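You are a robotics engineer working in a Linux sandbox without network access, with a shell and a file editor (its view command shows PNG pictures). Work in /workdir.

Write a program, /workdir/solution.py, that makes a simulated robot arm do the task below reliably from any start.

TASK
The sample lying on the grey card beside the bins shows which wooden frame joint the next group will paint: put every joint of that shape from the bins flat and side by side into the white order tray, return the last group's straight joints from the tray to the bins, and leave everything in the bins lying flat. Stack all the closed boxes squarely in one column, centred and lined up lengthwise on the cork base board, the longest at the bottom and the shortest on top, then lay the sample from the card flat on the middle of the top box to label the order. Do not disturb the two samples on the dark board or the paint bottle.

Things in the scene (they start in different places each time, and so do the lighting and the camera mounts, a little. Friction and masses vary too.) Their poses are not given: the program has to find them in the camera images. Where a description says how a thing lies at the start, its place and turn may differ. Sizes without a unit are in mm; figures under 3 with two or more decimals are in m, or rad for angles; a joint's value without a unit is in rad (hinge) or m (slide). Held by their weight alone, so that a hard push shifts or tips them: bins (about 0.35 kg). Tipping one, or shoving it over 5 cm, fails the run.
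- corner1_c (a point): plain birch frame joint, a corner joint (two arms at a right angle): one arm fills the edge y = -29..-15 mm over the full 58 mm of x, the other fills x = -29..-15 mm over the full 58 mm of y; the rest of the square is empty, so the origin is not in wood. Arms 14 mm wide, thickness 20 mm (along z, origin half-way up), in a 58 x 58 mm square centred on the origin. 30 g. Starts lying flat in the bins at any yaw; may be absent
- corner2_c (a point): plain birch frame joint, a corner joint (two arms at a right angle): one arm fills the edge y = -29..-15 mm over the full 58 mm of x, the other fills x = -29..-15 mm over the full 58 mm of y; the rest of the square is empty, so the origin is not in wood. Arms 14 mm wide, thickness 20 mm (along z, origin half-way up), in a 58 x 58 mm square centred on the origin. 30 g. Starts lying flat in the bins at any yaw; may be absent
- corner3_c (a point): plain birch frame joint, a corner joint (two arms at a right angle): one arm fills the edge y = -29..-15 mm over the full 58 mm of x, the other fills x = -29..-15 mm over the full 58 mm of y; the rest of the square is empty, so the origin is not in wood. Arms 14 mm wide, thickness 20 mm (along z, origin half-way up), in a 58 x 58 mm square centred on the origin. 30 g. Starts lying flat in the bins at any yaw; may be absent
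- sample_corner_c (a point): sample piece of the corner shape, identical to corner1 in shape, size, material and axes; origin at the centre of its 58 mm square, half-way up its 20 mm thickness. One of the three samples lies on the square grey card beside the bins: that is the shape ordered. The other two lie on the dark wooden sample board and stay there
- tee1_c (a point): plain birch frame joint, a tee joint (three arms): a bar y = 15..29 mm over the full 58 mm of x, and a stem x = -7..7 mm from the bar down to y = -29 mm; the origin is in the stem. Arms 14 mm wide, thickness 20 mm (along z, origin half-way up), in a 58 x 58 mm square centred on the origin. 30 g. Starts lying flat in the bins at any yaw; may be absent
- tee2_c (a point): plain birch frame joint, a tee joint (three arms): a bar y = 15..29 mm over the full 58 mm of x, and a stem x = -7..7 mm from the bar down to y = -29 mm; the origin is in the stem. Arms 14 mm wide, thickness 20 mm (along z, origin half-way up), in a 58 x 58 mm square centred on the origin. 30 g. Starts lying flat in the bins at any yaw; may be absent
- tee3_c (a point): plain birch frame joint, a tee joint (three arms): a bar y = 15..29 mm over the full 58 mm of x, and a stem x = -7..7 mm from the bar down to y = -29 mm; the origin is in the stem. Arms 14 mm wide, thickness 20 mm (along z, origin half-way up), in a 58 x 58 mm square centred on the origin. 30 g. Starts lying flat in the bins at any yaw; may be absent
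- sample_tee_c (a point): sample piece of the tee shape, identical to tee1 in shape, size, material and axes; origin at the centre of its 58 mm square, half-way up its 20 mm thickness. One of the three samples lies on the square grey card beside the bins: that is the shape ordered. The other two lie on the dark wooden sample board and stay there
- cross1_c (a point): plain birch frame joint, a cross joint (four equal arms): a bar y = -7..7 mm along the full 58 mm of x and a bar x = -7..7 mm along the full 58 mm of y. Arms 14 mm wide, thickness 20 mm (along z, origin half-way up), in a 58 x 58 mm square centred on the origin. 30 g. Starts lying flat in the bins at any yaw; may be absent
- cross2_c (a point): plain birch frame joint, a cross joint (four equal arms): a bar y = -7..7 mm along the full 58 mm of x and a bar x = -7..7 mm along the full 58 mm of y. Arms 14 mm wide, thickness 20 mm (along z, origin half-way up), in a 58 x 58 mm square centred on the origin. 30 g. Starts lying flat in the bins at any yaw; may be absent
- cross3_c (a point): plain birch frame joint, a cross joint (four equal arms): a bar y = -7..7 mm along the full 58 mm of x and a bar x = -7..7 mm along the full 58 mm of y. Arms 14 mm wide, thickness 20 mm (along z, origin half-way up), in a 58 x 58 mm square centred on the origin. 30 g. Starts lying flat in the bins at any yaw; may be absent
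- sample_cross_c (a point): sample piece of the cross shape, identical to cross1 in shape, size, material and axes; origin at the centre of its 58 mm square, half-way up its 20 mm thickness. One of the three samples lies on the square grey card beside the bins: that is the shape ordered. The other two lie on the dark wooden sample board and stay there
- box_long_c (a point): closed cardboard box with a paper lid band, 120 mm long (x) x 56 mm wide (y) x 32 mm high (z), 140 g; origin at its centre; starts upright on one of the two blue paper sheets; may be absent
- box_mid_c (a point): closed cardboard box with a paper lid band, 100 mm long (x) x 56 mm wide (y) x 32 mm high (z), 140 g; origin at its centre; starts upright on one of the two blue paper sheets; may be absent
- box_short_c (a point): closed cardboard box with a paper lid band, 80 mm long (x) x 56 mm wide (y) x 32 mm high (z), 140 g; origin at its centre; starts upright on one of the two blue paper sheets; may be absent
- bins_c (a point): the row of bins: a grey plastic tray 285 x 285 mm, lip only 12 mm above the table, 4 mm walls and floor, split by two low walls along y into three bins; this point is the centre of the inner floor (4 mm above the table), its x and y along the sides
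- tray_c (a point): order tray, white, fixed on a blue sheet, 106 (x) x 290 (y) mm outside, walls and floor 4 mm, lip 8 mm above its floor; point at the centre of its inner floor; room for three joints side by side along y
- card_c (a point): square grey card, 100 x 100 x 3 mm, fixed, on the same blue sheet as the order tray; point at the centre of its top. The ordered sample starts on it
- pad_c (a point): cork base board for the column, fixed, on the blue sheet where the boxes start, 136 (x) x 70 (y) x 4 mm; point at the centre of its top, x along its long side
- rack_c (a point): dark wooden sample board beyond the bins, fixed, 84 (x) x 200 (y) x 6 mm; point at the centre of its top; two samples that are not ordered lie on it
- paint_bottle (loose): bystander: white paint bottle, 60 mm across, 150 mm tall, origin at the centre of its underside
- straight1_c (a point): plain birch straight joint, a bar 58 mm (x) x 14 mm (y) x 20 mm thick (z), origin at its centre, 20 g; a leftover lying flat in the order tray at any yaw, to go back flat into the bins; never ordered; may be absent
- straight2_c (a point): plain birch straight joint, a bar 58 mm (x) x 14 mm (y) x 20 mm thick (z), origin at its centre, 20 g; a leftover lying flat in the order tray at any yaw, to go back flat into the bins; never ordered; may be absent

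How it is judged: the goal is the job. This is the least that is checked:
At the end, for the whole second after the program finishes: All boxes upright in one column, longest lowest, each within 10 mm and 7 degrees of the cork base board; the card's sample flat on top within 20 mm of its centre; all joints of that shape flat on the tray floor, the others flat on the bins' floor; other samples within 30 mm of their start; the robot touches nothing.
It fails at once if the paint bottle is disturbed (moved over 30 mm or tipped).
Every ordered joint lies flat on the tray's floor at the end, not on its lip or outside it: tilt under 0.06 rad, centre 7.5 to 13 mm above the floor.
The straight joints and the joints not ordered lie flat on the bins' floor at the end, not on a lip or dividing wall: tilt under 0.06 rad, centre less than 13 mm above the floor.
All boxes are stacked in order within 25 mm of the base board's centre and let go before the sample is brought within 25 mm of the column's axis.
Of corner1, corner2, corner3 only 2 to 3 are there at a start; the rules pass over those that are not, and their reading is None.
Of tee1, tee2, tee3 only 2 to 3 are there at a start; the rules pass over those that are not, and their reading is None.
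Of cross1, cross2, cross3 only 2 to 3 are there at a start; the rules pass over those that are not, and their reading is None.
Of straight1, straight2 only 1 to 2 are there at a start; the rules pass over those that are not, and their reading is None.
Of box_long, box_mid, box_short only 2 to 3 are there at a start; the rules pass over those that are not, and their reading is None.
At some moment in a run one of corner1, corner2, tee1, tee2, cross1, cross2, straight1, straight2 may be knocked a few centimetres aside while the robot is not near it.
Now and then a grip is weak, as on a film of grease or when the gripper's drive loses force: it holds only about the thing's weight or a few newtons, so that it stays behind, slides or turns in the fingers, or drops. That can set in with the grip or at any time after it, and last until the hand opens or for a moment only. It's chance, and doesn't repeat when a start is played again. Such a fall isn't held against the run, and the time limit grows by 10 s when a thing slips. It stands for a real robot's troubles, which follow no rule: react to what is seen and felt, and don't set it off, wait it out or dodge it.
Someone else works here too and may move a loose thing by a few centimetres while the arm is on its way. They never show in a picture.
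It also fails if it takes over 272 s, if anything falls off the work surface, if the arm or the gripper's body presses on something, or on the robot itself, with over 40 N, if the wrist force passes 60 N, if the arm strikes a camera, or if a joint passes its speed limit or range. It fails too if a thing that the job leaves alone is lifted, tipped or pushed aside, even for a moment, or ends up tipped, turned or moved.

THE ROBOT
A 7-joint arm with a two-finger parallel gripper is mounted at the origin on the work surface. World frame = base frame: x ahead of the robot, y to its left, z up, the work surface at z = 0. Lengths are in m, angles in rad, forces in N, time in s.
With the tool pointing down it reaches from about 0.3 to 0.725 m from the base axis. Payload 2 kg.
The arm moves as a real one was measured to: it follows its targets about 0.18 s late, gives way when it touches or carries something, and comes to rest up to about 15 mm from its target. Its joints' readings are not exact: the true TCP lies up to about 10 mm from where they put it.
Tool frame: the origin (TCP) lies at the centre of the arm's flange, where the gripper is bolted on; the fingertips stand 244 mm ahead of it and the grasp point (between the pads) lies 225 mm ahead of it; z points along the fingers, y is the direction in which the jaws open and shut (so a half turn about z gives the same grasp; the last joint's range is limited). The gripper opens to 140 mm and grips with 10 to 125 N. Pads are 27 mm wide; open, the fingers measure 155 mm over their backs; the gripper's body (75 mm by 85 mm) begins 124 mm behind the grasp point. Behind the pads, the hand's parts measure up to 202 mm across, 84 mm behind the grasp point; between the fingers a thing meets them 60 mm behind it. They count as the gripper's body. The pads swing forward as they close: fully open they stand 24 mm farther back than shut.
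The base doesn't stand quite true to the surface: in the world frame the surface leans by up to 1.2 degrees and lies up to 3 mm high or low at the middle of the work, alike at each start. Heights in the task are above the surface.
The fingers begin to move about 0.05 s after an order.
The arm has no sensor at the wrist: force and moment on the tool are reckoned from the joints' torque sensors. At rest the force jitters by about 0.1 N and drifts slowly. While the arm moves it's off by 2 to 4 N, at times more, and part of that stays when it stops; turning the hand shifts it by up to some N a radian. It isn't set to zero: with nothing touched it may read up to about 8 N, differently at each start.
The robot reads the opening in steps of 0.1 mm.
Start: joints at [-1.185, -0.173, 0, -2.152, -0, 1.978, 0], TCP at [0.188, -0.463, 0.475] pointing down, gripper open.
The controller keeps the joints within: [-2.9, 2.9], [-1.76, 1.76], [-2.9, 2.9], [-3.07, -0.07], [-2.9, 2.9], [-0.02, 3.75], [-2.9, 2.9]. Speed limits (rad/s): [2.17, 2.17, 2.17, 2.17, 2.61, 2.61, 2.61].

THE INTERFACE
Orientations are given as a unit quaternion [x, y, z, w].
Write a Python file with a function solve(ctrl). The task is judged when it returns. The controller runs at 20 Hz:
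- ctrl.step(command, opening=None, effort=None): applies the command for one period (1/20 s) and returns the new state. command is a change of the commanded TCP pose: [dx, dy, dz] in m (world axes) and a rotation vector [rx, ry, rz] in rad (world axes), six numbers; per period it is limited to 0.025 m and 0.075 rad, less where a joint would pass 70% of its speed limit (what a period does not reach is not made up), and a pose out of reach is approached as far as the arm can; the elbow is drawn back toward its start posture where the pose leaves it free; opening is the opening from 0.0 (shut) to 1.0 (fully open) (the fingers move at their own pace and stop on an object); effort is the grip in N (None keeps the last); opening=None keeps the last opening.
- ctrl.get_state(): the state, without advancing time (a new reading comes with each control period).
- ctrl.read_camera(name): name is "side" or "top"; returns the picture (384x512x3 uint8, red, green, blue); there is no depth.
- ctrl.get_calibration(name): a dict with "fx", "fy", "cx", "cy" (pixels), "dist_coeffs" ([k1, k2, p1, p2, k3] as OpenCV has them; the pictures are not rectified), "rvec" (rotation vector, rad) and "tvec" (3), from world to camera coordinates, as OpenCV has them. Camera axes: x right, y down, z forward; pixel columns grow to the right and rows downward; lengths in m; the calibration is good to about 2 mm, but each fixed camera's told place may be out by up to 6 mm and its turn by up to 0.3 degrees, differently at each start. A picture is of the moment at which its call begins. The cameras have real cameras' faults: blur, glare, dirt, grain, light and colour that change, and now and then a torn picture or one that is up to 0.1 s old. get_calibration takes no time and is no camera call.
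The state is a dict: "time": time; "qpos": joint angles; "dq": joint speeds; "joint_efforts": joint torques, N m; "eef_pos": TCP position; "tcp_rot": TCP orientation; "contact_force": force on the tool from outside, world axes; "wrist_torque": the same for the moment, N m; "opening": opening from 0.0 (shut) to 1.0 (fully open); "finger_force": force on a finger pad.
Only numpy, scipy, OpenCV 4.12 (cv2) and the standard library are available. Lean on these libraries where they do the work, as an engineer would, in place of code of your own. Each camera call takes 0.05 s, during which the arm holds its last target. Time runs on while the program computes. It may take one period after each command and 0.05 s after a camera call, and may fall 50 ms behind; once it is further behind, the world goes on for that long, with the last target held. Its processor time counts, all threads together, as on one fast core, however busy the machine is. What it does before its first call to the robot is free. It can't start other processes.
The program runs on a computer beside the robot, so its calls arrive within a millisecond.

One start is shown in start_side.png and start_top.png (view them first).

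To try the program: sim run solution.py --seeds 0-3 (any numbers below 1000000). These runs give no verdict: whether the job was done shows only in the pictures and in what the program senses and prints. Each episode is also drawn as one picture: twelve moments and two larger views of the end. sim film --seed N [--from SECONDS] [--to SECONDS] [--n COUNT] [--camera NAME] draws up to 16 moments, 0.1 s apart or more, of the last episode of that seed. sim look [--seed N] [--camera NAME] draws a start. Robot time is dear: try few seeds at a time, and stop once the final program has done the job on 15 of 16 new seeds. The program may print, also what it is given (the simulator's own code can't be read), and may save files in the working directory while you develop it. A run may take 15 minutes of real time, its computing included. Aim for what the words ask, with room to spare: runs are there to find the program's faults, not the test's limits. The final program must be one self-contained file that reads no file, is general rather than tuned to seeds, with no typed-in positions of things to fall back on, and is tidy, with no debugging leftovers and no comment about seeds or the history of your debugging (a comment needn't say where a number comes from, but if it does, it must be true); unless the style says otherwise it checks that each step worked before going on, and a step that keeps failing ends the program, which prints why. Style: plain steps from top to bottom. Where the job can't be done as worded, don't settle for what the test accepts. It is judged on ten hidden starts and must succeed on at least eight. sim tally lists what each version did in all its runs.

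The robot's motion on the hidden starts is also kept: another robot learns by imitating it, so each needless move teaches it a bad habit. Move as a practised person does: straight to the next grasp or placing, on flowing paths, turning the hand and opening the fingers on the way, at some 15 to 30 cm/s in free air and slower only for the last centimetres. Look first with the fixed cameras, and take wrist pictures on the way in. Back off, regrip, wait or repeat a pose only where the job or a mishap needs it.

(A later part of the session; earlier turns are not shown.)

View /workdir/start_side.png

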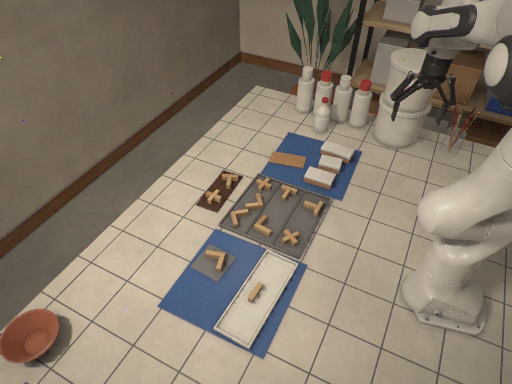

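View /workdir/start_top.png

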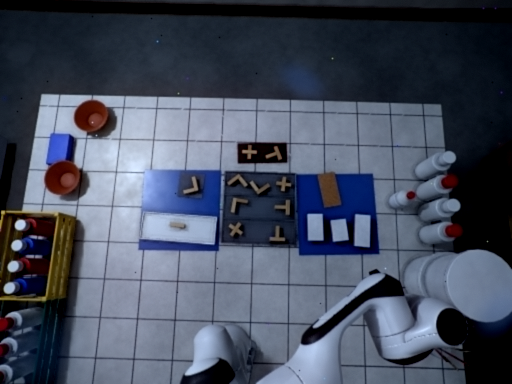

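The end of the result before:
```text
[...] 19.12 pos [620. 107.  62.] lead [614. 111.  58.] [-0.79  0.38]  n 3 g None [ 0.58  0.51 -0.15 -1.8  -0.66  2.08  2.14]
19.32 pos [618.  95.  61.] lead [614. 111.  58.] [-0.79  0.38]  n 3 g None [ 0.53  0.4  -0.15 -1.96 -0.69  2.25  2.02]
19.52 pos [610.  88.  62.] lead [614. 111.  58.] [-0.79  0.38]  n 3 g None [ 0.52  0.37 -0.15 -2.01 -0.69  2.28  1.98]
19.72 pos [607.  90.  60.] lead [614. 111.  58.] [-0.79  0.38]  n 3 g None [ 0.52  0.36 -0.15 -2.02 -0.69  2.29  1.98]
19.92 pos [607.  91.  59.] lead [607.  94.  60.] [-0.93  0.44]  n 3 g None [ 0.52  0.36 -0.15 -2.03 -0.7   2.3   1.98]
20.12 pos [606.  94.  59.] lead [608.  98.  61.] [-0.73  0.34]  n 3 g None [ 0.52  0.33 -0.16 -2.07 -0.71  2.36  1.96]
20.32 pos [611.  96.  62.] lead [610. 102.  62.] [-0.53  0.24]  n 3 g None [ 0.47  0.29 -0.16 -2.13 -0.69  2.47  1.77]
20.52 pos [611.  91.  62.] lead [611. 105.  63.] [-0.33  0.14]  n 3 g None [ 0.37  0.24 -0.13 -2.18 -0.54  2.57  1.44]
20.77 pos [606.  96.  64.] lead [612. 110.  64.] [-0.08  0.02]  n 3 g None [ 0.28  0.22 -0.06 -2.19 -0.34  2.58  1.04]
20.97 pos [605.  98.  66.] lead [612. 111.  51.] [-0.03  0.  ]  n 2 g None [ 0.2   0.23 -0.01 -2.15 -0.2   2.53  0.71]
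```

```bash
cd /workdir && export OPENBLAS_NUM_THREADS=1 && cat > e10.py <<'EOF'
from ed import *
f='solution.py'
rep(f,"LAG, GAIN, INTEGRAL_GAIN, TURN_SPEEDS = 0.21, 0.45, 1.0, (1.0, 0.5)","LAG, GAIN, INTEGRAL_GAIN = 0.21, 0.45, 1.0\n    TURN_SPEED, WRIST_SPEED, TILT_SPEED = 1.0, 1.35, 0.6")
swap(f,'duration','''
    def duration(self, start, end, speed):
        change = end - start
        twist = change[3] - np.arctan2(end[1], end[0]) + np.arctan2(start[1], start[0])
        turning = max(abs(change[3]) / self.TURN_SPEED, abs(twist) / self.WRIST_SPEED) + abs(change[4]) / self.TILT_SPEED
        return max(np.linalg.norm(change[:3]) / speed, turning)
''')
rep(f,"np.linalg.norm(error[:3]) > 0.025 or np.linalg.norm(error[3:]) > 0.12","np.linalg.norm(error[:3]) > 0.03 or np.linalg.norm(error[3:]) > 0.15")
rep(f,"""# A thing let go at a lean of up to FALLS_FLAT rights itself; the hand tilts to take out the rest.
FALLS_FLAT, MOST_TILT = 0.35, np.pi / 4""","""# A thing let go at a lean of up to FALLS_FLAT rights itself; the hand tilts to take out the rest.
FALLS_FLAT, ON_EDGE = 0.4, 0.9""")
rep(f,"normal[2]), MOST_TILT + FALLS_FLAT)","normal[2]), FALLS_FLAT) / 2")
rep(f,"""        heading = np.arctan2(axis[1], axis[0]) + np.pi / 2
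""","""        if abs(axis[2]) > np.sin(ON_EDGE):
            continue
        heading = np.arctan2(axis[1], axis[0]) + np.pi / 2
""")
rep(f,"""    # A tilt to the side is safe; inwards it stretches the arm, and outwards it locks the wrist.
    stretch = 60 * (np.sin(tilt) * np.cos(yaws - np.arctan2(tips[:, 1], tips[:, 0]))) ** 2
""","")
rep(f,"twist + stretch + way","twist + way")
swap(f,'on_its_side','''
def on_its_side(straight):
    """A flat straight joint, rolled a quarter turn about its length."""
    rot = straight.rot @ Rotation.from_rotvec([np.pi / 2, 0, 0]).as_matrix()
    return straight.at(straight.pos + [0, 0, straight.bottom - straight.at(straight.pos, rot).bottom], rot)
''')
swap(f,'sheet_spots','''
def sheet_spots(scene, thing):
    """On the open part of a blue sheet.  A straight joint points at the robot, so that the hand tilts sideways to roll it."""
    is_box = thing in scene.boxes
    sheet, fitting = (scene.box_sheet, scene.cork) if is_box else (scene.tray_sheet, scene.tray)
    spots = spots_on(sheet, thing, *[np.linspace(-0.11, 0.11, 9)] * 2, range(4) if is_box else (0, 2))
    if not is_box:
        spots[:, 3] += np.arctan2(spots[:, 1], spots[:, 0]) - sheet.yaw
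    to_fitting = fitting.distance(spread_out(spots, outline((tuple(thing.blocks[0, :4]),), 0.02))).min(1)
    to_card, *to_bottles = (np.linalg.norm(spots[:, :2] - p[:2], axis=1) for p in [scene.card_centre] + scene.bottles)
    out_of_reach = np.abs(np.linalg.norm(spots[:, :2], axis=1) - MID_REACH) > 0.17
    spots[:, 4] = (crowding(scene, thing, spots, 0.025) + tightness(to_fitting, 0.025) + tightness(to_card - 0.06, 0.05)
                   + sum(tightness(distance - 0.1, 0.1) for distance in to_bottles) + 50 * out_of_reach)
    return spots
''')
rep(f,"""    if abs(width - grasp.width) < 2.5 * MM:
        thing.may_have_rolled &= grasp.width > 20 * MM
        missed_by""","""    if thing.kind == "straight" and grasp.width < THICKNESS and abs(width - THICKNESS) < 2 * MM:
        print("the straight lies on its side")
        thing.may_have_rolled, grasp = True, grasp._replace(width=THICKNESS)
    if abs(width - grasp.width) < 2.5 * MM:
        thing.may_have_rolled &= grasp.width >= THICKNESS
        missed_by""")
rep(f,"""    if thing.kind == "straight" and abs(width - 2 * thing.blocks[0, 5]) < 1.5 * MM:
        scene.put(thing, *on_its_side(thing))
        thing.may_have_rolled = True
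    else:
        thing.misses = 2
""","""    thing.misses = 2
""")
rep(f,"""        scene.put(thing, goal.pos, goal.rot)
        rise""","""        goal = on_its_side(goal) if grasp.width == THICKNESS else goal
        scene.put(thing, goal.pos, goal.rot)
        rise""")
rep(f,"BOX_HEIGHT, LID_BAND, CARD_TOP, TRAY_PITCH = 32 * MM, 10 * MM, SHEET + 3 * MM, 85 * MM","THICKNESS, BOX_HEIGHT, LID_BAND = 20 * MM, 32 * MM, 10 * MM\nCARD_TOP, TRAY_PITCH = SHEET + 3 * MM, 85 * MM")
rep(f,"""    elif grasp := pick(scene, thing, find_spots):
        place(scene, thing, grasp, find_spots)
""","""    elif thing.kind in ORDERABLE and thing.tilt > ON_EDGE:
        topple(scene, thing)
    elif grasp := pick(scene, thing, find_spots):
        place(scene, thing, grasp, sheet_spots if thing.may_have_rolled else find_spots)
""")
rep(f,'''def transfer(''','''def topple(scene, thing):
    """Push over a joint that stands on edge, near its top and towards the side with more room."""
    count_try(thing, 1)
    corners = thing.corners().reshape(-1, 3)
    peak = corners[corners[:, 2] > thing.top - 12 * MM].mean(0)
    facing = np.arctan2(thing.rot[1, 2], thing.rot[0, 2])
    way = max(turn(facing)[:, 0] * [[1], [-1]], key=lambda d: clearance(corners + 0.04 * d, scene.others(thing)))
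    yaw = min((wrist_yaws(facing + side * np.pi / 2, peak) for side in (-1, 1)), key=lambda choice: choice[1])[0]
    start = np.r_[peak[:2] - 0.03 * way[:2], thing.top - 14 * MM, yaw, 0]
    for route in (route_to(scene, start), [(start + np.r_[0.045 * way, 0, 0], TOUCH_SPEED)]):
        scene.arm.follow(route, guarded=True, gap=0.0)
        scene.arm.finish()
        if scene.arm.bumped:
            break
    recover(scene, thing)


def transfer(''')
rep(f,"MOST_TRIES, TIME_LIMIT = 6, 262.0","MOST_TRIES, TIME_LIMIT = 8, 262.0")
EOF
python3 e10.py; cat > x_edge.py <<'EOF'
# stands the first ordered joint on edge in the tray
def _sort(scene,_old=S['sort_joints']):
    if not G.get('edged') and G['rng'].random()<INJ.get('edge',0):
        G['edged']=1;arm=scene.arm;t=min([j for j in scene.joints if j.kind==scene.sample.kind],key=lambda j:j.pos[0])
        g=S['pick'](scene,t,S['tray_spots'])
        if g:
            scene.held=t;p=np.r_[scene.tray_sheet.pos[:2]+[.05,0],0.045,0,0];p[1]+=.08*np.sign(scene.tray_sheet.pos[1]-scene.card_centre[1]);p[3]=np.arctan2(p[1],p[0])+np.pi/2*np.sign(arm.lead[3]-np.arctan2(p[1],p[0]))
            p[2]=.03;p[4]=1.1;arm.follow(S['route_to'](scene,p,.03),guarded=True);arm.finish();arm.move_fingers(g.gap);scene.held=None
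            scene.put(t,np.r_[p[:2],.013],t.rot);arm.follow([(np.r_[p[:2],.12,p[3:]],.15),(np.r_[p[:2],.12,p[3],0],.15)]);arm.finish();S['recover'](scene,t)
    _old(scene)
S['sort_joints']=_sort
EOF
echo '{"joint":0.7,"box":0.3,"sample":0.6,"range":[0.03,0.8]}' > inject.json && ./go.sh 12,15,18-19; for k in 12 15 18 19; do echo == $k; grep -v -e "miss 0 first" -e find_again r/s$k.txt | cut -c1-150; done
```

```text
seed 12: ran (166.87 s, 9.07 s of it while the program computed)
  peaks : {'wrist_N': 7.01, 'joint_speed': 0.59}; upsets: ['tee1 knocked at 15.2 s']
    1.2 ordered: tee
    6.5 the tee slipped out of the fingers
    12.9 the fingers closed to 67 mm on the tee, not 58 mm
    19.6 the fingers closed to 66 mm on the tee, not 58 mm
    26.4 the fingers closed to 66 mm on the tee, not 58 mm
    89.5 the straight slipped out of the fingers
    102.0 the tee slipped out of the fingers
    117.3 the tee slipped out of the fingers
    152.8 the tee slipped out of the fingers
    164.1 done: everything is in its place
seed 15: ran (99.39 s, 4.19 s of it while the program computed)
  peaks : {'wrist_N': 17.17, 'joint_speed': 0.54}; upsets: ['cross2 knocked at 34.1 s']
    1.1 ordered: tee
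    5.2 the straight slipped out of the fingers
    11.9 the straight lies on its side
    28.8 the straight slipped out of the fingers
    39.0 the tee slipped out of the fingers
    55.0 the tee slipped out of the fingers
    62.1 the fingers closed to 31 mm on the tee, not 58 mm
    70.8 the fingers closed to 2 mm on the tee, not 58 mm
    86.9 the fingers closed to 64 mm on the straight, not 58 mm
    90.3 the fingers closed to 63 mm on the straight, not 58 mm
    93.7 the fingers closed to 62 mm on the straight, not 58 mm
    96.9 stopped: the straight is still not in its place after 8 tries
seed 18: ran (110.17 s, 4.17 s of it while the program computed)
  peaks : {'wrist_N': 14.29, 'joint_speed': 0.48}; upsets: ['tee2 knocked at 7.8 s']
    1.2 ordered: corner
    6.9 the corner slipped out of the fingers
    22.1 the straight slipped out of the fingers
    29.3 the straight lies on its side
    30.3 the straight slipped out of the fingers
    37.3 the straight lies on its side
    60.3 the corner slipped out of the fingers
    69.2 the corner slipped out of the fingers
    77.6 the long box slipped out of the fingers
    87.7 the mid box slipped out of the fingers
    100.7 the corner slipped out of the fingers
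    107.8 done: everything is in its place
seed 19: ran (84.4 s, 2.05 s of it while the program computed)
  peaks : {'wrist_N': 14.49, 'joint_speed': 0.49}; upsets: ['straight2 knocked at 14.4 s']
    1.1 ordered: cross
    12.8 the straight slipped out of the fingers
    18.5 the fingers closed to 2 mm on the straight, not 14 mm
    25.3 the fingers closed to 2 mm on the straight, not 14 mm
    35.8 the straight lies on its side
    82.3 done: everything is in its place
seed 12 drawn, picture: /workdir/pics/film_65_12.png
seed 15 drawn, picture: /workdir/pics/film_65_15.png
seed 18 drawn, picture: /workdir/pics/film_65_18.png
seed 19 drawn, picture: /workdir/pics/film_65_19.png
4 run
== 12
  1.23 PRINT ordered: tee
  1.23 pick tee [419.9 -11.6  14. ] tilt 0.00
  4.83   got w 56.5 gap 72.0 cost 1.8 err [ 1.6  0.2 -1. ] yaw -0.02 -0.00 off [-0.7  1.7] 3 
  5.68   INJECT drop at [421.1  32.8  56.1]
  6.48 PRINT the tee slipped out of the fingers
  6.48 recover tee [414.1  96.6  14. ] tilt 0.00 {'side': 0.9, 'top': 0.89}
 10.28   recovered tee [412.   88.2  38.1] tilt 0.43 {'side': 0.75, 'top': 0.75}
 10.28 pick tee [412.   88.2  38.1] tilt 0.43
 12.88 PRINT the fingers closed to 67 mm on the tee, not 58 mm
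 12.88   open at [425.   75.9  25.3] err [  15.8 -315.5   18.2] 
 13.12 recover tee [412.   88.2  38.1] tilt 0.43 {'side': 0.75, 'top': 0.75}
 16.88   track tee [436.2 164.2  14. ] d [8.4 1.9 0. ] dyaw 0.0 miss 0  ['side', 'top'] {'side': 0.98, 'top': 0.89}
 16.88   recovered tee [411.4  90.3  41.5] tilt 0.48 {'side': 0.75, 'top': 0.75}
 16.88 pick tee [411.4  90.3  41.5] tilt 0.48
 19.58 PRINT the fingers closed to 66 mm on the tee, not 58 mm
 19.58   open at [424.9  79.1  27.7] err [  15.7 -312.3   20.6] 
 19.83 recover tee [411.4  90.3  41.5] tilt 0.48 {'side': 0.75, 'top': 0.75}
 23.67   recovered tee [413.8  90.1  42.7] tilt 0.61 {'side': 0.75, 'top': 0.75}
 23.67 pick tee [413.8  90.1  42.7] tilt 0.61
 25.57   track tee [413.8  90.1  42.7] d [0. 0. 0.] dyaw 0.0 miss 1  ['side'] {'side': 0.75, 'top': 0.75}
 26.37 PRINT the fingers closed to 66 mm on the tee, not 58 mm
 26.37   open at [427.2  80.3  27.1] err [  18.  -311.1   19.9] 
 26.62 recover tee [413.8  90.1  42.7] tilt 0.61 {'side': 0.75, 'top': 0.75}
 30.25   recovered tee [414.5  91.1  42.2] tilt 0.62 {'side': 0.75, 'top': 0.75}
 30.25 pick tee [414.5  91.1  42.2] tilt 0.62
 31.50   track tee [414.5  91.1  42.2] d [0. 0. 0.] dyaw 0.0 miss 1  ['side'] {'side': 0.75, 'top': 0.75}
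 31.75   track tee [414.5  91.1  42.2] d [0. 0. 0.] dyaw 0.0 miss 2  ['side'] {'side': 0.75, 'top': 0.75}
 31.80 recover tee [414.5  91.1  42.2] tilt 0.62 {'side': 0.75, 'top': 0.75}
 35.24   recovered tee [415.1  91.4  42.2] tilt 0.62 {'side': 0.75, 'top': 0.75}
 35.24 pick tee [415.1  91.4  42.2] tilt 0.62
 36.49   track tee [415.1  91.4  42.2] d [0. 0. 0.] dyaw 0.0 miss 1  ['side'] {'side': 0.75, 'top': 0.75}
 36.74   track tee [415.1  91.4  42.2] d [0. 0. 0.] dyaw 0.0 miss 2  ['side'] {'side': 0.75, 'top': 0.75}
 36.79 recover tee [415.1  91.4  42.2] tilt 0.62 {'side': 0.75, 'top': 0.75}
 40.29   recovered tee [415.1  91.4  42.2] tilt 0.62 {'side': 0.75, 'top': 0.75}
 40.29 pick tee [415.1  91.4  42.2] tilt 0.62
 41.54   track tee [415.1  91.4  42.2] d [0. 0. 0.] dyaw 0.0 miss 1  ['side'] {'side': 0.75, 'top': 0.75}
 41.79   track tee [415.1  91.4  42.2] d [0. 0. 0.] dyaw 0.0 miss 2  ['side'] {'side': 0.75, 'top': 0.75}
 41.84 recover tee [415.1  91.4  42.2] tilt 0.62 {'side': 0.75, 'top': 0.75}
 45.37   recovered tee [415.1  91.4  42.2] tilt 0.62 {'side': 0.75, 'top': 0.75}
 45.37 pick tee [415.1  91.4  42.2] tilt 0.62
 46.62   track tee [415.1  91.4  42.2] d [0. 0. 0.] dyaw 0.0 miss 1  ['side'] {'side': 0.75, 'top': 0.75}
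 46.87   track tee [415.1  91.4  42.2] d [0. 0. 0.] dyaw 0.0 miss 2  ['side'] {'side': 0.75, 'top': 0.75}
 46.92 recover tee [415.1  91.4  42.2] tilt 0.62 {'side': 0.75, 'top': 0.75}
 50.44   recovered tee [415.1  91.4  42.2] tilt 0.62 {'side': 0.75, 'top': 0.75}
 50.44 pick tee [415.1  91.4  42.2] tilt 0.62
 51.69   track tee [415.1  91.4  42.2] d [0. 0. 0.] dyaw 0.0 miss 1  ['side'] {'side': 0.75, 'top': 0.75}
 51.94   track tee [415.1  91.4  42.2] d [0. 0. 0.] dyaw 0.0 miss 2  ['side'] {'side': 0.75, 'top': 0.75}
 51.99 recover tee [415.1  91.4  42.2] tilt 0.62 {'side': 0.75, 'top': 0.75}
 55.50   recovered tee [415.1  91.4  42.2] tilt 0.62 {'side': 0.75, 'top': 0.75}
 55.50 pick tee [415.1  91.4  42.2] tilt 0.62
 56.70   track tee [415.1  91.4  42.2] d [0. 0. 0.] dyaw 0.0 miss 1  ['side'] {'side': 0.75, 'top': 0.75}
 56.95   track tee [415.1  91.4  42.2] d [0. 0. 0.] dyaw 0.0 miss 2  ['side'] {'side': 0.75, 'top': 0.75}
 57.00 recover tee [415.1  91.4  42.2] tilt 0.62 {'side': 0.75, 'top': 0.75}
 60.50   recovered tee [415.1  91.4  42.2] tilt 0.62 {'side': 0.75, 'top': 0.75}
 60.50 pick tee [415.1  91.4  42.2] tilt 0.62
 61.70   track tee [415.1  91.4  42.2] d [0. 0. 0.] dyaw 0.0 miss 1  ['side'] {'side': 0.75, 'top': 0.75}
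 61.95   track tee [415.1  91.4  42.2] d [0. 0. 0.] dyaw 0.0 miss 2  ['side'] {'side': 0.75, 'top': 0.75}
 62.00 recover tee [415.1  91.4  42.2] tilt 0.62 {'side': 0.75, 'top': 0.75}
 65.70   track cross [424.1  75.4  14. ] d [0. 0. 0.] dyaw 0.0 miss 1  ['side', 'top'] {'side': 0.94, 'top': 0.89}
 65.70   recovered tee [408.7  59.   15.4] tilt 0.95 {'side': 0.97, 'top': 0.75}
 69.30 recover tee [408.7  59.   15.4] tilt 0.95 {'side': 0.97, 'top': 0.75}
 78.88   recovered tee [409.6  79.5  34.2] tilt 0.05 {'side': 0.85, 'top': 0.76}
 78.88 pick tee [409.6  79.5  34.2] tilt 0.05
 82.17   got w 56.5 gap 78.0 cost 1.2 err [ 0.4  0.7 -1.3] yaw -0.69 -0.00 off [-0.5  2.1] 21 
 84.88   open at [407.  392.1   6.9] err [-0.1  0.6 -0. ] 
 85.17 pick straight [403.3 292.2  17. ] tilt 0.00
 87.53   got w 12.3 gap 34.0 cost 1.6 err [-0.   0.7  0.1] yaw -0.59 0.00 off [-0.5  1.7] 23 
 88.72   INJECT drop at [464.8 167.7  64.6]
 89.53 PRINT the straight slipped out of the fingers
 89.53 recover straight [494.2 118.6  14. ] tilt 0.00 {'side': 0.9, 'top': 0.9}
 93.02   recovered straight [451.9 123.   17.7] tilt 0.10 {'side': 0.98, 'top': 0.89}
 93.02 pick straight [451.9 123.   17.7] tilt 0.10
 95.67   got w 12.4 gap 23.0 cost 8.9 err [ 0.1  0.  -0.8] yaw -0.72 0.00 off [-0.6  1.9] 24 
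 97.97   open at [512.5  85.   16.4] err [ 0.6 -0.1  3.1] 
 98.27 pick tee [436.2 164.2  14. ] tilt 0.00
100.42   got w 12.3 gap 34.0 cost 2.9 err [ 0.7  0.1 -0.4] yaw -0.07 -0.00 off [-0.6  1.8] 24 
101.22   INJECT drop at [436.3 195.4  60.4]
102.02 PRINT the tee slipped out of the fingers
102.02 recover tee [414.2 256.2  17. ] tilt 0.00 {'side': 0.9, 'top': 0.89}
106.23   recovered tee [427.6 231.   18.1] tilt 0.24 {'side': 0.96, 'top': 0.88}
106.23 pick tee [427.6 231.   18.1] tilt 0.24
108.98   got w 57.1 gap 78.0 cost 1.8 err [ 0.7  0.1 -1.1] yaw 0.12 -0.00 off [-0.6  1.8] 24 
110.83   open at [393.5 307.3  14.4] err [1.5 0.5 5.6] bump
111.13 pick tee [596.9 -24.3  14. ] tilt 0.00
114.38   got w 56.2 gap 78.0 cost 3.0 err [0.4 0.  0.6] yaw -0.16 -0.00 off [-0.7  2.3] 26 
116.53   INJECT drop at [465.7 321.1  72.2]
117.33 PRINT the tee slipped out of the fingers
117.33 recover tee [442.5 379.3  17. ] tilt 0.00 {'side': 0.9, 'top': 0.89}
121.73   recovered tee [423.8 363.7  19.3] tilt 0.03 {'side': 0.96, 'top': 0.75}
121.73 pick tee [423.8 363.7  19.3] tilt 0.03
122.48   track tee [403.  392.9  17. ] d [-3.5 -0.7  0. ] dyaw -5.4 miss 0  ['side'] {'side': 0.97, 'top': 0.76}
124.78   got w 12.5 gap 34.0 cost 12.0 err [ 0.1  0.3 -0.6] yaw -0.67 -0.00 off [-0.8  1.9] 27 
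127.03   open at [434.5 498.3  17. ] err [0.1 0.2 0.5] 
127.33 pick long box [ 417.2 -314.    19. ] tilt 0.00
132.38   got w 54.6 gap 76.0 cost 0.5 err [ 0.3 -0.1  0.3] yaw 0.04 -0.00 off [-0.5  2.2] 30 
134.78   open at [ 596.  -303.9   14.8] err [-0.6 -0.3  0.1] 
135.08 pick mid box [ 438.  -224.9   19. ] tilt 0.00
137.73   got w 54.6 gap 84.0 cost 0.3 err [ 2.  -0.5  0.6] yaw -0.15 0.00 off [-0.5  2.2] 30 
139.98   open at [ 598.4 -304.2   47. ] err [ 0.1 -0.5 -0.1] 
140.28 pick short box [ 415.3 -399.2   19. ] tilt 0.00
143.03   got w 54.6 gap 84.0 cost 0.2 err [ 0.5 -0.6  1.3] yaw -0.05 0.00 off [-0.4  2.3] 32 
145.43   open at [ 597.4 -302.1   79.5] err [ 0.6  1.5 -0.2] 
145.73 pick tee [574.8 429.6  16. ] tilt 0.00
150.48   got w 56.4 gap 78.0 cost 2.1 err [-0.1 -0.1  0.8] yaw 0.94 0.00 off [-1.2  1.9] 34 
151.98   INJECT drop at [585.8 222.2  82.3]
152.78 PRINT the tee slipped out of the fingers
152.78 recover tee [586.9 158.1  14. ] tilt 0.00 {'side': 0.9, 'top': 0.89}
156.19   recovered tee [582.7 180.1  24.9] tilt 0.51 {'side': 0.96, 'top': 0.85}
156.19 pick tee [582.7 180.1  24.9] tilt 0.51
159.44   got w 56.2 gap 78.0 cost 4.1 err [-0.5 -1.  -0.4] yaw -1.14 0.06 off [-1.   2.1] 36 
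162.59   open at [ 591.6 -323.6  119.1] err [-3.8 -6.5 10.9] bump
164.09 PRINT done: everything is in its place
164.09 maxerr [ 17.5 136.1]
== 15
  1.14 PRINT ordered: tee
  1.14 pick straight [ 381.9 -472.    17. ] tilt 0.00
  3.54   got w 12.3 gap 28.0 cost 2.3 err [ 0.7  0.4 -0.5] yaw -1.90 0.00 off [-1.4  2.1] 2 
  4.44   INJECT drop at [ 411.3 -420.1   61.1]
  5.24 PRINT the straight slipped out of the fingers
  5.24 recover straight [ 437.3 -360.1   17. ] tilt 0.00 {'side': 0.9, 'top': 0.9}
  9.14   recovered straight [ 408.6 -369.2   17.4] tilt 0.21 {'side': 0.97, 'top': 0.94}
  9.14 pick straight [ 408.6 -369.2   17.4] tilt 0.21
 11.94 PRINT the straight lies on its side
 11.94   got w 18.0 gap 34.0 cost 2.3 err [ 0.6 -0.1 -1.1] yaw -1.78 0.00 off [-1.   1.6] 4 
 14.84   open at [ 512.3 -286.4    7.4] err [0.5 0.1 0.3] 
 15.14 pick straight [ 510.6 -285.9   10. ] tilt 1.57
 15.94 pick straight [ 513.7 -285.7   10. ] tilt 1.57
 19.44   got w 55.4 gap 78.0 cost 6.1 err [ 0.8 -3.   1.8] yaw -2.11 0.59 off [-1.5  1.2] 8 
 23.04   open at [ 508.5 -282.3   16.8] err [-0.9  5.7  3.7] 
 23.34 pick straight [ 510.6 -285.9   13. ] tilt 0.00
 24.19 pick straight [ 508.1 -282.6   13. ] tilt 0.00
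 27.69   got w 12.3 gap 34.0 cost 1.7 err [-4.8  3.1  0.1] yaw -0.47 0.00 off [-1.1  0.9] 12 
 28.79 PRINT the straight slipped out of the fingers
 28.79 recover straight [ 508.1 -282.6   13. ] tilt 0.00 {'side': 0.9, 'top': 0.9}
 29.84   recovered straight [ 511.9 -283.8   13. ] tilt 0.00 {'side': 0.98, 'top': 0.9}
 29.84 pick straight [ 511.9 -283.8   13. ] tilt 0.00
 31.74   got w 12.3 gap 34.0 cost 0.9 err [-0.5 -1.  -0.6] yaw -0.52 0.00 off [-0.9  0.8] 13 
 33.89   open at [ 519.9 -177.8    7.5] err [ 0.4  0.5 -0. ] 
 34.19 pick tee [ 508.4 -114.1   14. ] tilt 0.00
 35.20   track cross [442.1  -3.9  14. ] d [ 10.8 -10.8   0. ] dyaw -9.5 miss 0  ['side'] {'side': 0.93, 'top': 0.92}
 36.60   got w 56.2 gap 78.0 cost 4.1 err [0.9 1.  0.5] yaw -0.68 -0.00 off [-1.2  0.8] 15 
 38.15   INJECT drop at [ 431.6 -317.4   71.8]
 38.95 PRINT the tee slipped out of the fingers
 38.95 recover tee [ 409.7 -374.    17. ] tilt 0.00 {'side': 0.9, 'top': 0.9}
 40.23   recovered tee [ 412.4 -369.4   17. ] tilt 0.00 {'side': 0.94, 'top': 0.9}
 40.23 pick straight [ 423.2 -321.8   17. ] tilt 0.00
 42.02   got w 12.3 gap 28.0 cost 1.4 err [ 0.1 -0.9 -0.4] yaw -1.48 0.00 off [-1.1  1. ] 16 
 44.52   open at [ 519.5 -118.6    7.7] err [ 0.4  0.6 -0. ] 
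 44.83 pick tee [ 433.9 -174.2   14. ] tilt 0.00
 46.98   got w 12.4 gap 34.0 cost 3.2 err [-0.4 -1.4 -0.6] yaw -1.57 0.00 off [-1.1  1. ] 17 
 47.88   INJECT drop at [ 429.  -222.9   61.4]
 49.08   open at [ 398.9 -481.9   63.6] err [ 0.4 -1.6 53.1] bump
 49.38 pick tee [606.    4.8  14. ] tilt 0.00
 50.38   track tee [ 412.4 -369.4   17. ] d [0. 0. 0.] dyaw 0.0 miss 1  ['side'] {'side': 0.94, 'top': 0.9}
 50.58   track tee [ 404.2 -498.4   17. ] d [-7.5 -9.1  0. ] dyaw -28.7 miss 0  ['side'] {'side': 0.81, 'top': 0.9}
 50.67   track tee [ 412.4 -369.4   17. ] d [0. 0. 0.] dyaw 0.0 miss 2  ['side'] {'side': 0.94, 'top': 0.9}
 51.48   track tee [ 412.4 -369.4   17. ] d [0. 0. 0.] dyaw 0.0 miss 3  ['side'] {'side': 0.94, 'top': 0.9}
 52.08   track tee [ 412.4 -369.4   17. ] d [0. 0. 0.] dyaw 0.0 miss 4  ['side'] {'side': 0.94, 'top': 0.9}
 52.98   got w 56.2 gap 78.0 cost 4.4 err [-0.2  1.1  1.2] yaw -0.75 -0.00 off [-1.7  1.3] 19 
 54.23   track tee [ 412.4 -369.4   17. ] d [0. 0. 0.] dyaw 0.0 miss 5  ['side'] {'side': 0.94, 'top': 0.9}
 54.23   INJECT drop at [ 533.7 -116.7   64.1]
 55.02 PRINT the tee slipped out of the fingers
 55.02 recover tee [ 498.3 -171.9   14. ] tilt 0.00 {'side': 0.89, 'top': 0.9}
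 58.77   track tee [ 412.4 -369.4   17. ] d [0. 0. 0.] dyaw 0.0 miss 6  ['side', 'top'] {'side': 0.94, 'top': 0.9}
 58.77   recovered tee [ 515.6 -178.2   27.1] tilt 0.41 {'side': 0.8, 'top': 0.75}
 58.77 pick tee [ 515.6 -178.2   27.1] tilt 0.41
 61.13   track tee [ 412.4 -369.4   17. ] d [0. 0. 0.] dyaw 0.0 miss 7  ['side'] {'side': 0.94, 'top': 0.9}
 62.13 PRINT the fingers closed to 31 mm on the tee, not 58 mm
 62.13   open at [ 523.1 -181.9   36.9] err [118.4 130.2  21.5] bump
 62.68 recover tee [ 515.6 -178.2   27.1] tilt 0.41 {'side': 0.75, 'top': 0.75}
 67.19   track tee [ 412.4 -369.4   17. ] d [0. 0. 0.] dyaw 0.0 miss 8  ['side', 'top'] {'side': 0.94, 'top': 0.9}
 67.34   recovered tee [ 514.1 -197.6   19.5] tilt 0.41 {'side': 0.75, 'top': 0.75}
 67.34 pick tee [ 514.1 -197.6   19.5] tilt 0.41
 69.44   track tee [ 412.4 -369.4   17. ] d [0. 0. 0.] dyaw 0.0 miss 9  ['side'] {'side': 0.94, 'top': 0.9}
 70.79 PRINT the fingers closed to 2 mm on the tee, not 58 mm
 70.79   open at [ 511.9 -192.7   24.2] err [107.1 119.4   8.8] 
 71.64 recover tee [ 514.1 -197.6   19.5] tilt 0.41 {'side': 0.76, 'top': 0.75}
 76.12   track tee [ 412.4 -369.4   17. ] d [0. 0. 0.] dyaw 0.0 miss 10  ['side', 'top'] {'side': 0.94, 'top': 0.9}
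 76.17   track cross [607.7 -87.5  14. ] d [-1.4 -5.7  0. ] dyaw 0.2 miss 0  ['side', 'top'] {'side': 0.91, 'top': 0.9}
 76.22   track corner [ 601.4 -175.    14. ] d [-4.3 -6.6  0. ] dyaw -2.7 miss 0  ['side', 'top'] {'side': 0.92, 'top': 0.92}
 76.42   track straight [ 517.9 -176.2   14. ] d [0. 0. 0.] dyaw 0.0 miss 1  ['side', 'top'] {'side': 0.95, 'top': 0.9}
 76.62   track straight [ 518.5 -111.3   14. ] d [0. 0. 0.] dyaw 0.0 miss 1  ['side', 'top'] {'side': 0.86, 'top': 0.75}
 76.62   recovered tee [ 504.4 -201.7   18.9] tilt 0.77 {'side': 0.91, 'top': 0.75}
 76.62 pick tee [ 504.4 -201.7   18.9] tilt 0.77
 77.53   track tee [ 412.4 -369.4   17. ] d [0. 0. 0.] dyaw 0.0 miss 11  ['side'] {'side': 0.94, 'top': 0.9}
 77.73   track straight [ 501.3 -149.1   14. ] d [-16.6  27.1   0. ] dyaw -45.2 miss 0  ['side'] {'side': 0.75, 'top': 0.9}
 77.78   track straight [ 521.1 -121.7   14. ] d [  2.6 -10.4   0. ] dyaw 5.3 miss 0  ['side'] {'side': 0.79, 'top': 0.75}
 78.33   track tee [ 412.4 -369.4   17. ] d [0. 0. 0.] dyaw 0.0 miss 12  ['side'] {'side': 0.94, 'top': 0.9}
 78.93   track tee [ 412.4 -369.4   17. ] d [0. 0. 0.] dyaw 0.0 miss 13  ['side'] {'side': 0.94, 'top': 0.9}
 79.78   got w 56.4 gap 78.0 cost 5.2 err [ 1.  -0.5 -1. ] yaw -1.80 -0.17 off [-1.6  1.4] 24 
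 80.53   track tee [ 412.4 -369.4   17. ] d [0. 0. 0.] dyaw 0.0 miss 14  ['side'] {'side': 0.94, 'top': 0.9}
 82.33   open at [ 404.  -319.6   17. ] err [-0.5 -0.9  3.1] 
 82.63 pick straight [ 501.3 -149.1   14. ] tilt 0.00
 83.38   track tee [ 404.7 -313.    17. ] d [0. 0. 0.] dyaw 0.0 miss 1 first ['side'] {'side': 0.86, 'top': 0.75}
 83.58   track tee [ 404.7 -313.    17. ] d [0. 0. 0.] dyaw 0.0 miss 2 first ['side'] {'side': 0.86, 'top': 0.75}
 85.38   track tee [ 404.7 -313.    17. ] d [0. 0. 0.] dyaw 0.0 miss 3 first ['side'] {'side': 0.86, 'top': 0.75}
 85.48   track tee [ 412.4 -369.4   17. ] d [0. 0. 0.] dyaw 0.0 miss 15  ['side'] {'side': 0.94, 'top': 0.9}
 85.98   track tee [ 404.7 -313.    17. ] d [0. 0. 0.] dyaw 0.0 miss 4 first ['side'] {'side': 0.86, 'top': 0.75}
 86.08   track tee [ 412.4 -369.4   17. ] d [0. 0. 0.] dyaw 0.0 miss 16  ['side'] {'side': 0.94, 'top': 0.9}
 86.88 PRINT the fingers closed to 64 mm on the straight, not 58 mm
 86.88   open at [ 499.9 -150.1   10.9] err [ 95.4 168.6  -3. ] 
 87.13 recover straight [ 501.3 -149.1   14. ] tilt 0.00 {'side': 0.84, 'top': 0.9}
 88.58   track tee [ 404.7 -313.    17. ] d [0. 0. 0.] dyaw 0.0 miss 5 first ['side', 'top'] {'side': 0.86, 'top': 0.75}
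 88.68   track tee [ 412.4 -369.4   17. ] d [0. 0. 0.] dyaw 0.0 miss 17  ['side', 'top'] {'side': 0.94, 'top': 0.9}
 88.68   recovered straight [ 501.7 -146.5   14. ] tilt 0.00 {'side': 0.9, 'top': 0.9}
 88.68 pick straight [ 501.7 -146.5   14. ] tilt 0.00
 88.93   track tee [ 404.7 -313.    17. ] d [0. 0. 0.] dyaw 0.0 miss 6 first ['side'] {'side': 0.86, 'top': 0.75}
 89.03   track tee [ 412.4 -369.4   17. ] d [0. 0. 0.] dyaw 0.0 miss 18  ['side'] {'side': 0.94, 'top': 0.9}
 89.38   track tee [ 404.7 -313.    17. ] d [0. 0. 0.] dyaw 0.0 miss 7 first ['side'] {'side': 0.86, 'top': 0.75}
 89.48   track tee [ 412.4 -369.4   17. ] d [0. 0. 0.] dyaw 0.0 miss 19  ['side'] {'side': 0.94, 'top': 0.9}
 90.28 PRINT the fingers closed to 63 mm on the straight, not 58 mm
 90.28   open at [ 503.4 -147.    10. ] err [ 98.9 171.7  -3.9] 
 90.58 recover straight [ 501.7 -146.5   14. ] tilt 0.00 {'side': 0.95, 'top': 0.9}
 91.98   track tee [ 404.7 -313.    17. ] d [0. 0. 0.] dyaw 0.0 miss 8 first ['side', 'top'] {'side': 0.86, 'top': 0.75}
 92.08   track tee [ 412.4 -369.4   17. ] d [0. 0. 0.] dyaw 0.0 miss 20  ['side', 'top'] {'side': 0.94, 'top': 0.9}
 92.08   recovered straight [ 502.6 -146.8   14. ] tilt 0.00 {'side': 0.93, 'top': 0.9}
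 92.08 pick straight [ 502.6 -146.8   14. ] tilt 0.00
 92.33   track tee [ 404.7 -313.    17. ] d [0. 0. 0.] dyaw 0.0 miss 9 first ['side'] {'side': 0.86, 'top': 0.75}
 92.43   track tee [ 412.4 -369.4   17. ] d [0. 0. 0.] dyaw 0.0 miss 21  ['side'] {'side': 0.94, 'top': 0.9}
 92.83   track tee [ 404.7 -313.    17. ] d [0. 0. 0.] dyaw 0.0 miss 10 first ['side'] {'side': 0.86, 'top': 0.75}
 92.93   track tee [ 412.4 -369.4   17. ] d [0. 0. 0.] dyaw 0.0 miss 22  ['side'] {'side': 0.94, 'top': 0.9}
 93.73 PRINT the fingers closed to 62 mm on the straight, not 58 mm
 93.73   open at [ 503.5 -147.2    9.9] err [ 99.  171.5  -4. ] 
 94.03 recover straight [ 502.6 -146.8   14. ] tilt 0.00 {'side': 0.94, 'top': 0.9}
 95.48   track tee [ 404.7 -313.    17. ] d [0. 0. 0.] dyaw 0.0 miss 11 first ['side', 'top'] {'side': 0.86, 'top': 0.75}
 95.58   track tee [ 412.4 -369.4   17. ] d [0. 0. 0.] dyaw 0.0 miss 23  ['side', 'top'] {'side': 0.94, 'top': 0.9}
 95.58   recovered straight [ 503.3 -148.2   14. ] tilt 0.00 {'side': 0.92, 'top': 0.9}
 95.58 pick straight [ 503.3 -148.2   14. ] tilt 0.00
 95.83   track tee [ 404.7 -313.    17. ] d [0. 0. 0.] dyaw 0.0 miss 12 first ['side'] {'side': 0.86, 'top': 0.75}
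 95.93   track tee [ 412.4 -369.4   17. ] d [0. 0. 0.] dyaw 0.0 miss 24  ['side'] {'side': 0.94, 'top': 0.9}
 96.33   track tee [ 404.7 -313.    17. ] d [0. 0. 0.] dyaw 0.0 miss 13 first ['side'] {'side': 0.86, 'top': 0.75}
 96.43   track tee [ 412.4 -369.4   17. ] d [0. 0. 0.] dyaw 0.0 miss 25  ['side'] {'side': 0.94, 'top': 0.9}
 96.93 PRINT stopped: the straight is still not in its place after 8 tries
 96.93 maxerr [17.4 22. ]
== 18
  1.23 PRINT ordered: corner
  1.23 pick corner [628.5 -63.   14. ] tilt 0.00
  5.08   got w 12.3 gap 28.0 cost 5.1 err [ 1.8  0.4 -0.6] yaw 0.66 0.00 off [-1.3  2.2] 3 
  6.12   INJECT drop at [577.3  43.8  58.1]
  6.92 PRINT the corner slipped out of the fingers
  6.92 recover corner [545.7  74.8  14. ] tilt 0.00 {'side': 0.9, 'top': 0.88}
 11.18   track corner [535.4 116.7  14. ] d [1.3 7.3 0. ] dyaw 9.9 miss 0  ['side', 'top'] {'side': 0.95, 'top': 0.84}
 11.38   track tee [439.6 -90.7  14. ] d [-11.4 -20.6   0. ] dyaw -6.6 miss 0  ['side', 'top'] {'side': 0.89, 'top': 0.86}
 11.38   recovered corner [557.   97.6  18.4] tilt 0.13 {'side': 0.98, 'top': 0.88}
 11.38 pick corner [557.   97.6  18.4] tilt 0.13
 14.39   got w 12.4 gap 23.0 cost 46.4 err [ 0.4  0.2 -1.3] yaw 0.03 -0.00 off [-1.3  2.4] 4 
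 16.74   open at [444.5 228.6  14.4] err [ 0.6 -0.8  4.4] bump
 17.04 pick straight [443.8 347.   17. ] tilt 0.00
 19.24   got w 12.3 gap 34.0 cost 0.2 err [ 0.4  0.5 -0.2] yaw -0.04 -0.00 off [-1.   1.1] 5 
 21.29   INJECT drop at [592.1  31.2  66.3]
 22.09 PRINT the straight slipped out of the fingers
 22.09 recover straight [617.  -21.9  14. ] tilt 0.00 {'side': 0.9, 'top': 0.9}
 26.27   recovered straight [576.9 -25.7  19.5] tilt 0.31 {'side': 0.97, 'top': 0.89}
 26.27 pick straight [576.9 -25.7  19.5] tilt 0.31
 29.27 PRINT the straight lies on its side
 29.27   got w 18.1 gap 34.0 cost 4.3 err [ 0.7 -0.  -0.8] yaw -0.05 0.00 off [-1.1  2.2] 7 
 30.32 PRINT the straight slipped out of the fingers
 30.32 recover straight [576.9 -25.7  19.5] tilt 0.31 {'side': 0.9, 'top': 0.89}
 34.33   recovered straight [574.9 -22.2  19.1] tilt 0.32 {'side': 0.96, 'top': 0.89}
 34.33 pick straight [574.9 -22.2  19.1] tilt 0.32
 37.27 PRINT the straight lies on its side
 37.27   got w 18.2 gap 28.0 cost 9.3 err [ 0.7 -0.1 -1.4] yaw -0.04 0.00 off [-1.   2.3] 9 
 39.88   open at [597.4 227.6  12.1] err [0.6 0.5 4.7] 
 40.17 pick straight [597.9 227.5  10. ] tilt 1.57
 44.48   got w 55.6 gap 78.0 cost 6.3 err [ 1.7 -2.   2.6] yaw -1.21 0.59 off [-1.1  1.6] 9 
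 48.08   open at [594.1 228.2  13.9] err [-4.9  3.6  1.2] 
 48.38 pick straight [597.9 227.5  13. ] tilt 0.00
 52.67   got w 12.3 gap 34.0 cost 1.9 err [-5.1 -2.4 -0.2] yaw 0.36 0.00 off [-0.8  2.1] 10 
 55.38   open at [627.1 -37.6  13.1] err [ 0.1 -0.8  5.2] 
 55.67 pick corner [626.2  24.8  14. ] tilt 0.00
 57.73   got w 12.3 gap 34.0 cost 2.7 err [-0.  -0.1 -0.2] yaw -0.26 -0.00 off [-0.9  2.5] 10 
 59.48   INJECT drop at [482.5 240.3  67.1]
 60.27 PRINT the corner slipped out of the fingers
 60.27 recover corner [457.8 312.7  17. ] tilt 0.00 {'side': 0.9, 'top': 0.87}
 64.53   recovered corner [451.3 298.9  19.9] tilt 0.07 {'side': 0.93, 'top': 0.88}
 64.53 pick corner [535.4 116.7  14. ] tilt 0.00
 67.03   got w 56.2 gap 78.0 cost 3.9 err [ 0.8  0.7 -0.7] yaw 0.33 0.00 off [-0.7  2.4] 10 
 68.43   INJECT drop at [498.  297.8  68.3]
 69.23 PRINT the corner slipped out of the fingers
 69.23 recover corner [463.5 357.   17. ] tilt 0.00 {'side': 0.9, 'top': 0.84}
 73.28   recovered corner [460.5 334.9  17. ] tilt 0.00 {'side': 0.96, 'top': 0.88}
 73.28 pick long box [ 511.2 -195.9   19. ] tilt 0.00
 75.88   got w 54.7 gap 84.0 cost 0.3 err [ 0.6 -0.6 -0.7] yaw 0.08 -0.00 off [-0.9  3.1] 11 
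 76.83   INJECT drop at [ 552.8 -238.9   71.4]
 77.62 PRINT the long box slipped out of the fingers
 77.62 recover long box [ 595.7 -280.5   23. ] tilt 0.00 {'side': 0.9, 'top': 0.9}
 79.00   recovered long box [ 573.7 -255.7   23. ] tilt 0.00 {'side': 0.95, 'top': 0.9}
 79.00 pick long box [ 573.7 -255.7   23. ] tilt 0.00
 80.95   got w 56.0 gap 84.0 cost 0.2 err [ 0.5 -1.  -0.2] yaw 0.06 -0.00 off [-1.4  3.4] 12 
 82.80   open at [ 618.4 -297.8   18. ] err [-0.9  1.1  3.7] 
 83.10 pick mid box [ 457.8 -374.9   19. ] tilt 0.00
 85.75   got w 54.6 gap 84.0 cost 0.3 err [ 1.2 -0.6  0.5] yaw 0.04 -0.00 off [-0.9  3.6] 13 
 87.00   INJECT drop at [ 578.8 -310.6   86.3]
 87.65 PRINT the mid box slipped out of the fingers
 87.65 recover mid box [ 616.2 -297.4   55. ] tilt 0.00 {'side': 0.9, 'top': 0.9}
 89.18   recovered mid box [ 607.5 -289.2   55. ] tilt 0.00 {'side': 0.9, 'top': 0.9}
 89.18 pick mid box [ 607.5 -289.2   55. ] tilt 0.00
 90.98   got w 54.7 gap 84.0 cost 0.3 err [ 1.5  0.2 -0.7] yaw -0.08 -0.00 off [-1.   3.4] 14 
 92.43   open at [ 621.  -297.8   45.5] err [ 0.7  1.1 -0.3] 
 92.73 pick corner [603.2 368.9  16. ] tilt 0.00
 97.23   got w 56.4 gap 78.0 cost 1.4 err [ 0.2 -0.7  0.1] yaw 0.42 0.00 off [-0.9  1.9] 14 
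 99.88   INJECT drop at [ 597.5 -135.1  103.2]
100.68 PRINT the corner slipped out of the fingers
100.68 recover corner [ 614.1 -195.1   13. ] tilt 0.00 {'side': 0.75, 'top': 0.86}
101.76   recovered corner [ 636.1 -185.8   13. ] tilt 0.00 {'side': 0.96, 'top': 0.86}
101.76 pick corner [ 636.1 -185.8   13. ] tilt 0.00
103.86   got w 56.4 gap 78.0 cost 0.7 err [ 0.3 -1.1 -0.5] yaw 0.07 0.00 off [-1.   3.4] 15 
105.91   open at [ 603.  -299.1   71.8] err [-0.  -0.3  0.1] 
107.76 PRINT done: everything is in its place
107.76 maxerr [17.2 47. ]
== 19
  1.14 PRINT ordered: cross
  1.14 pick cross [454.8  33.   14. ] tilt 0.00
  4.96   got w 56.4 gap 72.0 cost 2.0 err [ 1.4  0.4 -1. ] yaw -0.54 -0.00 off [3.8 1.5] 3 
  7.46   open at [426.5 263.4   7. ] err [ 0.3  0.8 -0.2] 
  7.76 pick straight [441.4 461.9  17. ] tilt 0.00
 10.31   got w 12.0 gap 34.0 cost 3.1 err [ 0.6 -0.   0.6] yaw -0.17 0.00 off [2.9 1.5] 4 
 11.96   INJECT drop at [452.7 211.8  70.1]
 12.76 PRINT the straight slipped out of the fingers
 12.76 recover straight [451.9 151.5  14. ] tilt 0.00 {'side': 0.9, 'top': 0.9}
 15.67   recovered straight [433.8 160.6  25.2] tilt 0.11 {'side': 0.75, 'top': 0.81}
 15.67 pick straight [433.8 160.6  25.2] tilt 0.11
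 18.52 PRINT the fingers closed to 2 mm on the straight, not 14 mm
 18.52   open at [434.4 160.6  28.4] err [-16.9  99.8  13.7] 
 18.97 recover straight [433.8 160.6  25.2] tilt 0.11 {'side': 0.75, 'top': 0.81}
 22.51   track tee [452.6 122.4  14. ] d [-1.5 -3.3  0. ] dyaw -6.0 miss 0  ['side', 'top'] {'side': 0.94, 'top': 0.86}
 22.51   recovered straight [433.8 160.6  25.2] tilt 0.11 {'side': 0.75, 'top': 0.82}
 22.51 pick straight [433.8 160.6  25.2] tilt 0.11
 25.31 PRINT the fingers closed to 2 mm on the straight, not 14 mm
 25.31   open at [434.4 160.7  28.5] err [-16.9  99.9  13.9] 
 25.76 recover straight [433.8 160.6  25.2] tilt 0.11 {'side': 0.83, 'top': 0.82}
 27.11   recovered straight [437.6 155.   14. ] tilt 0.00 {'side': 0.91, 'top': 0.82}
 27.11 pick straight [437.6 155.   14. ] tilt 0.00
 30.16   got w 56.1 gap 78.0 cost 69.3 err [3.1 0.8 4.6] yaw 1.84 0.00 off [3.2 1.7] 9 bump
 30.56   track tee [638.4 119.9  14. ] d [ 5.9 -3.   0. ] dyaw -0.8 miss 0  ['side'] {'side': 0.97, 'top': 0.88}
 30.76   track tee [634.5 122.   14. ] d [-3.9  2.1  0. ] dyaw -0.3 miss 0  ['side'] {'side': 0.94, 'top': 0.88}
 32.26   open at [532.3 236.5   8.9] err [-0.2  1.1  0.2] 
 32.56 pick straight [532.5 235.5  13. ] tilt 0.00
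 33.31   track tee [450.2 114.8  14. ] d [-2.3 -7.6  0. ] dyaw 4.4 miss 0  ['side'] {'side': 0.96, 'top': 0.86}
 33.56 pick straight [529.7 236.9  13. ] tilt 0.00
 35.76 PRINT the straight lies on its side
 35.76   got w 18.1 gap 34.0 cost 1.2 err [ 0.5 -0.4 -0.2] yaw 0.49 -0.00 off [2.8 2. ] 10 
 37.46   open at [532.3 235.7   7. ] err [-0.4  0.1  0.1] 
 37.76 pick straight [532.5 235.5  10. ] tilt 1.57
 40.46 pick straight [531.6 238.3  10. ] tilt 1.57
 42.06   got w 55.6 gap 78.0 cost 5.3 err [-0.3  1.8  1.6] yaw 1.98 0.59 off [3.  2.5] 13 
 45.66   open at [530.9 232.4  14.4] err [-0.7 -5.1  1. ] 
 45.96 pick straight [532.5 235.5  13. ] tilt 0.00
 48.86 pick straight [529.  233.2  13. ] tilt 0.00
 50.61   got w 12.3 gap 34.0 cost 0.4 err [-3.6 -2.   0.8] yaw 0.34 -0.00 off [3.  2.5] 13 
 52.86   open at [538.7  71.9   9.5] err [-0.9 -0.8  0.6] 
 53.16 pick cross [631.7 -52.3  14. ] tilt 0.00
 55.66   got w 56.1 gap 78.0 cost 4.3 err [-0.2 -0.3  1. ] yaw -0.78 -0.00 off [3.4 2.5] 15 
 59.06   open at [429.  348.   15.1] err [-0.2  0.4 -0. ] 
 59.36 pick long box [ 443.  -333.9   19. ] tilt 0.00
 63.96   got w 54.6 gap 84.0 cost 0.2 err [ 0.3 -0.6  0.6] yaw -0.10 0.00 off [4.1 2.3] 18 
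 66.26   open at [ 618.9 -296.7   15.1] err [-0.3  0.1  0. ] 
 66.56 pick mid box [ 465.9 -195.2   19. ] tilt 0.00
 69.21   got w 54.7 gap 84.0 cost 0.2 err [ 1.4 -1.9  0.8] yaw -0.04 -0.00 off [3.7 2.3] 19 
 71.46   open at [ 620.5 -297.7   47.5] err [ 0.2 -0.8  0.3] 
 71.76 pick cross [579.1 364.   16. ] tilt 0.00
 76.26   got w 56.3 gap 78.0 cost 1.3 err [1.  0.4 0.9] yaw 0.53 -0.00 off [2.5 2.8] 22 
 80.41   open at [ 619.8 -297.2   73.5] err [-0.1 -0.3  0.4] 
 82.26 PRINT done: everything is in its place
 82.26 maxerr [18.  67.6]
```

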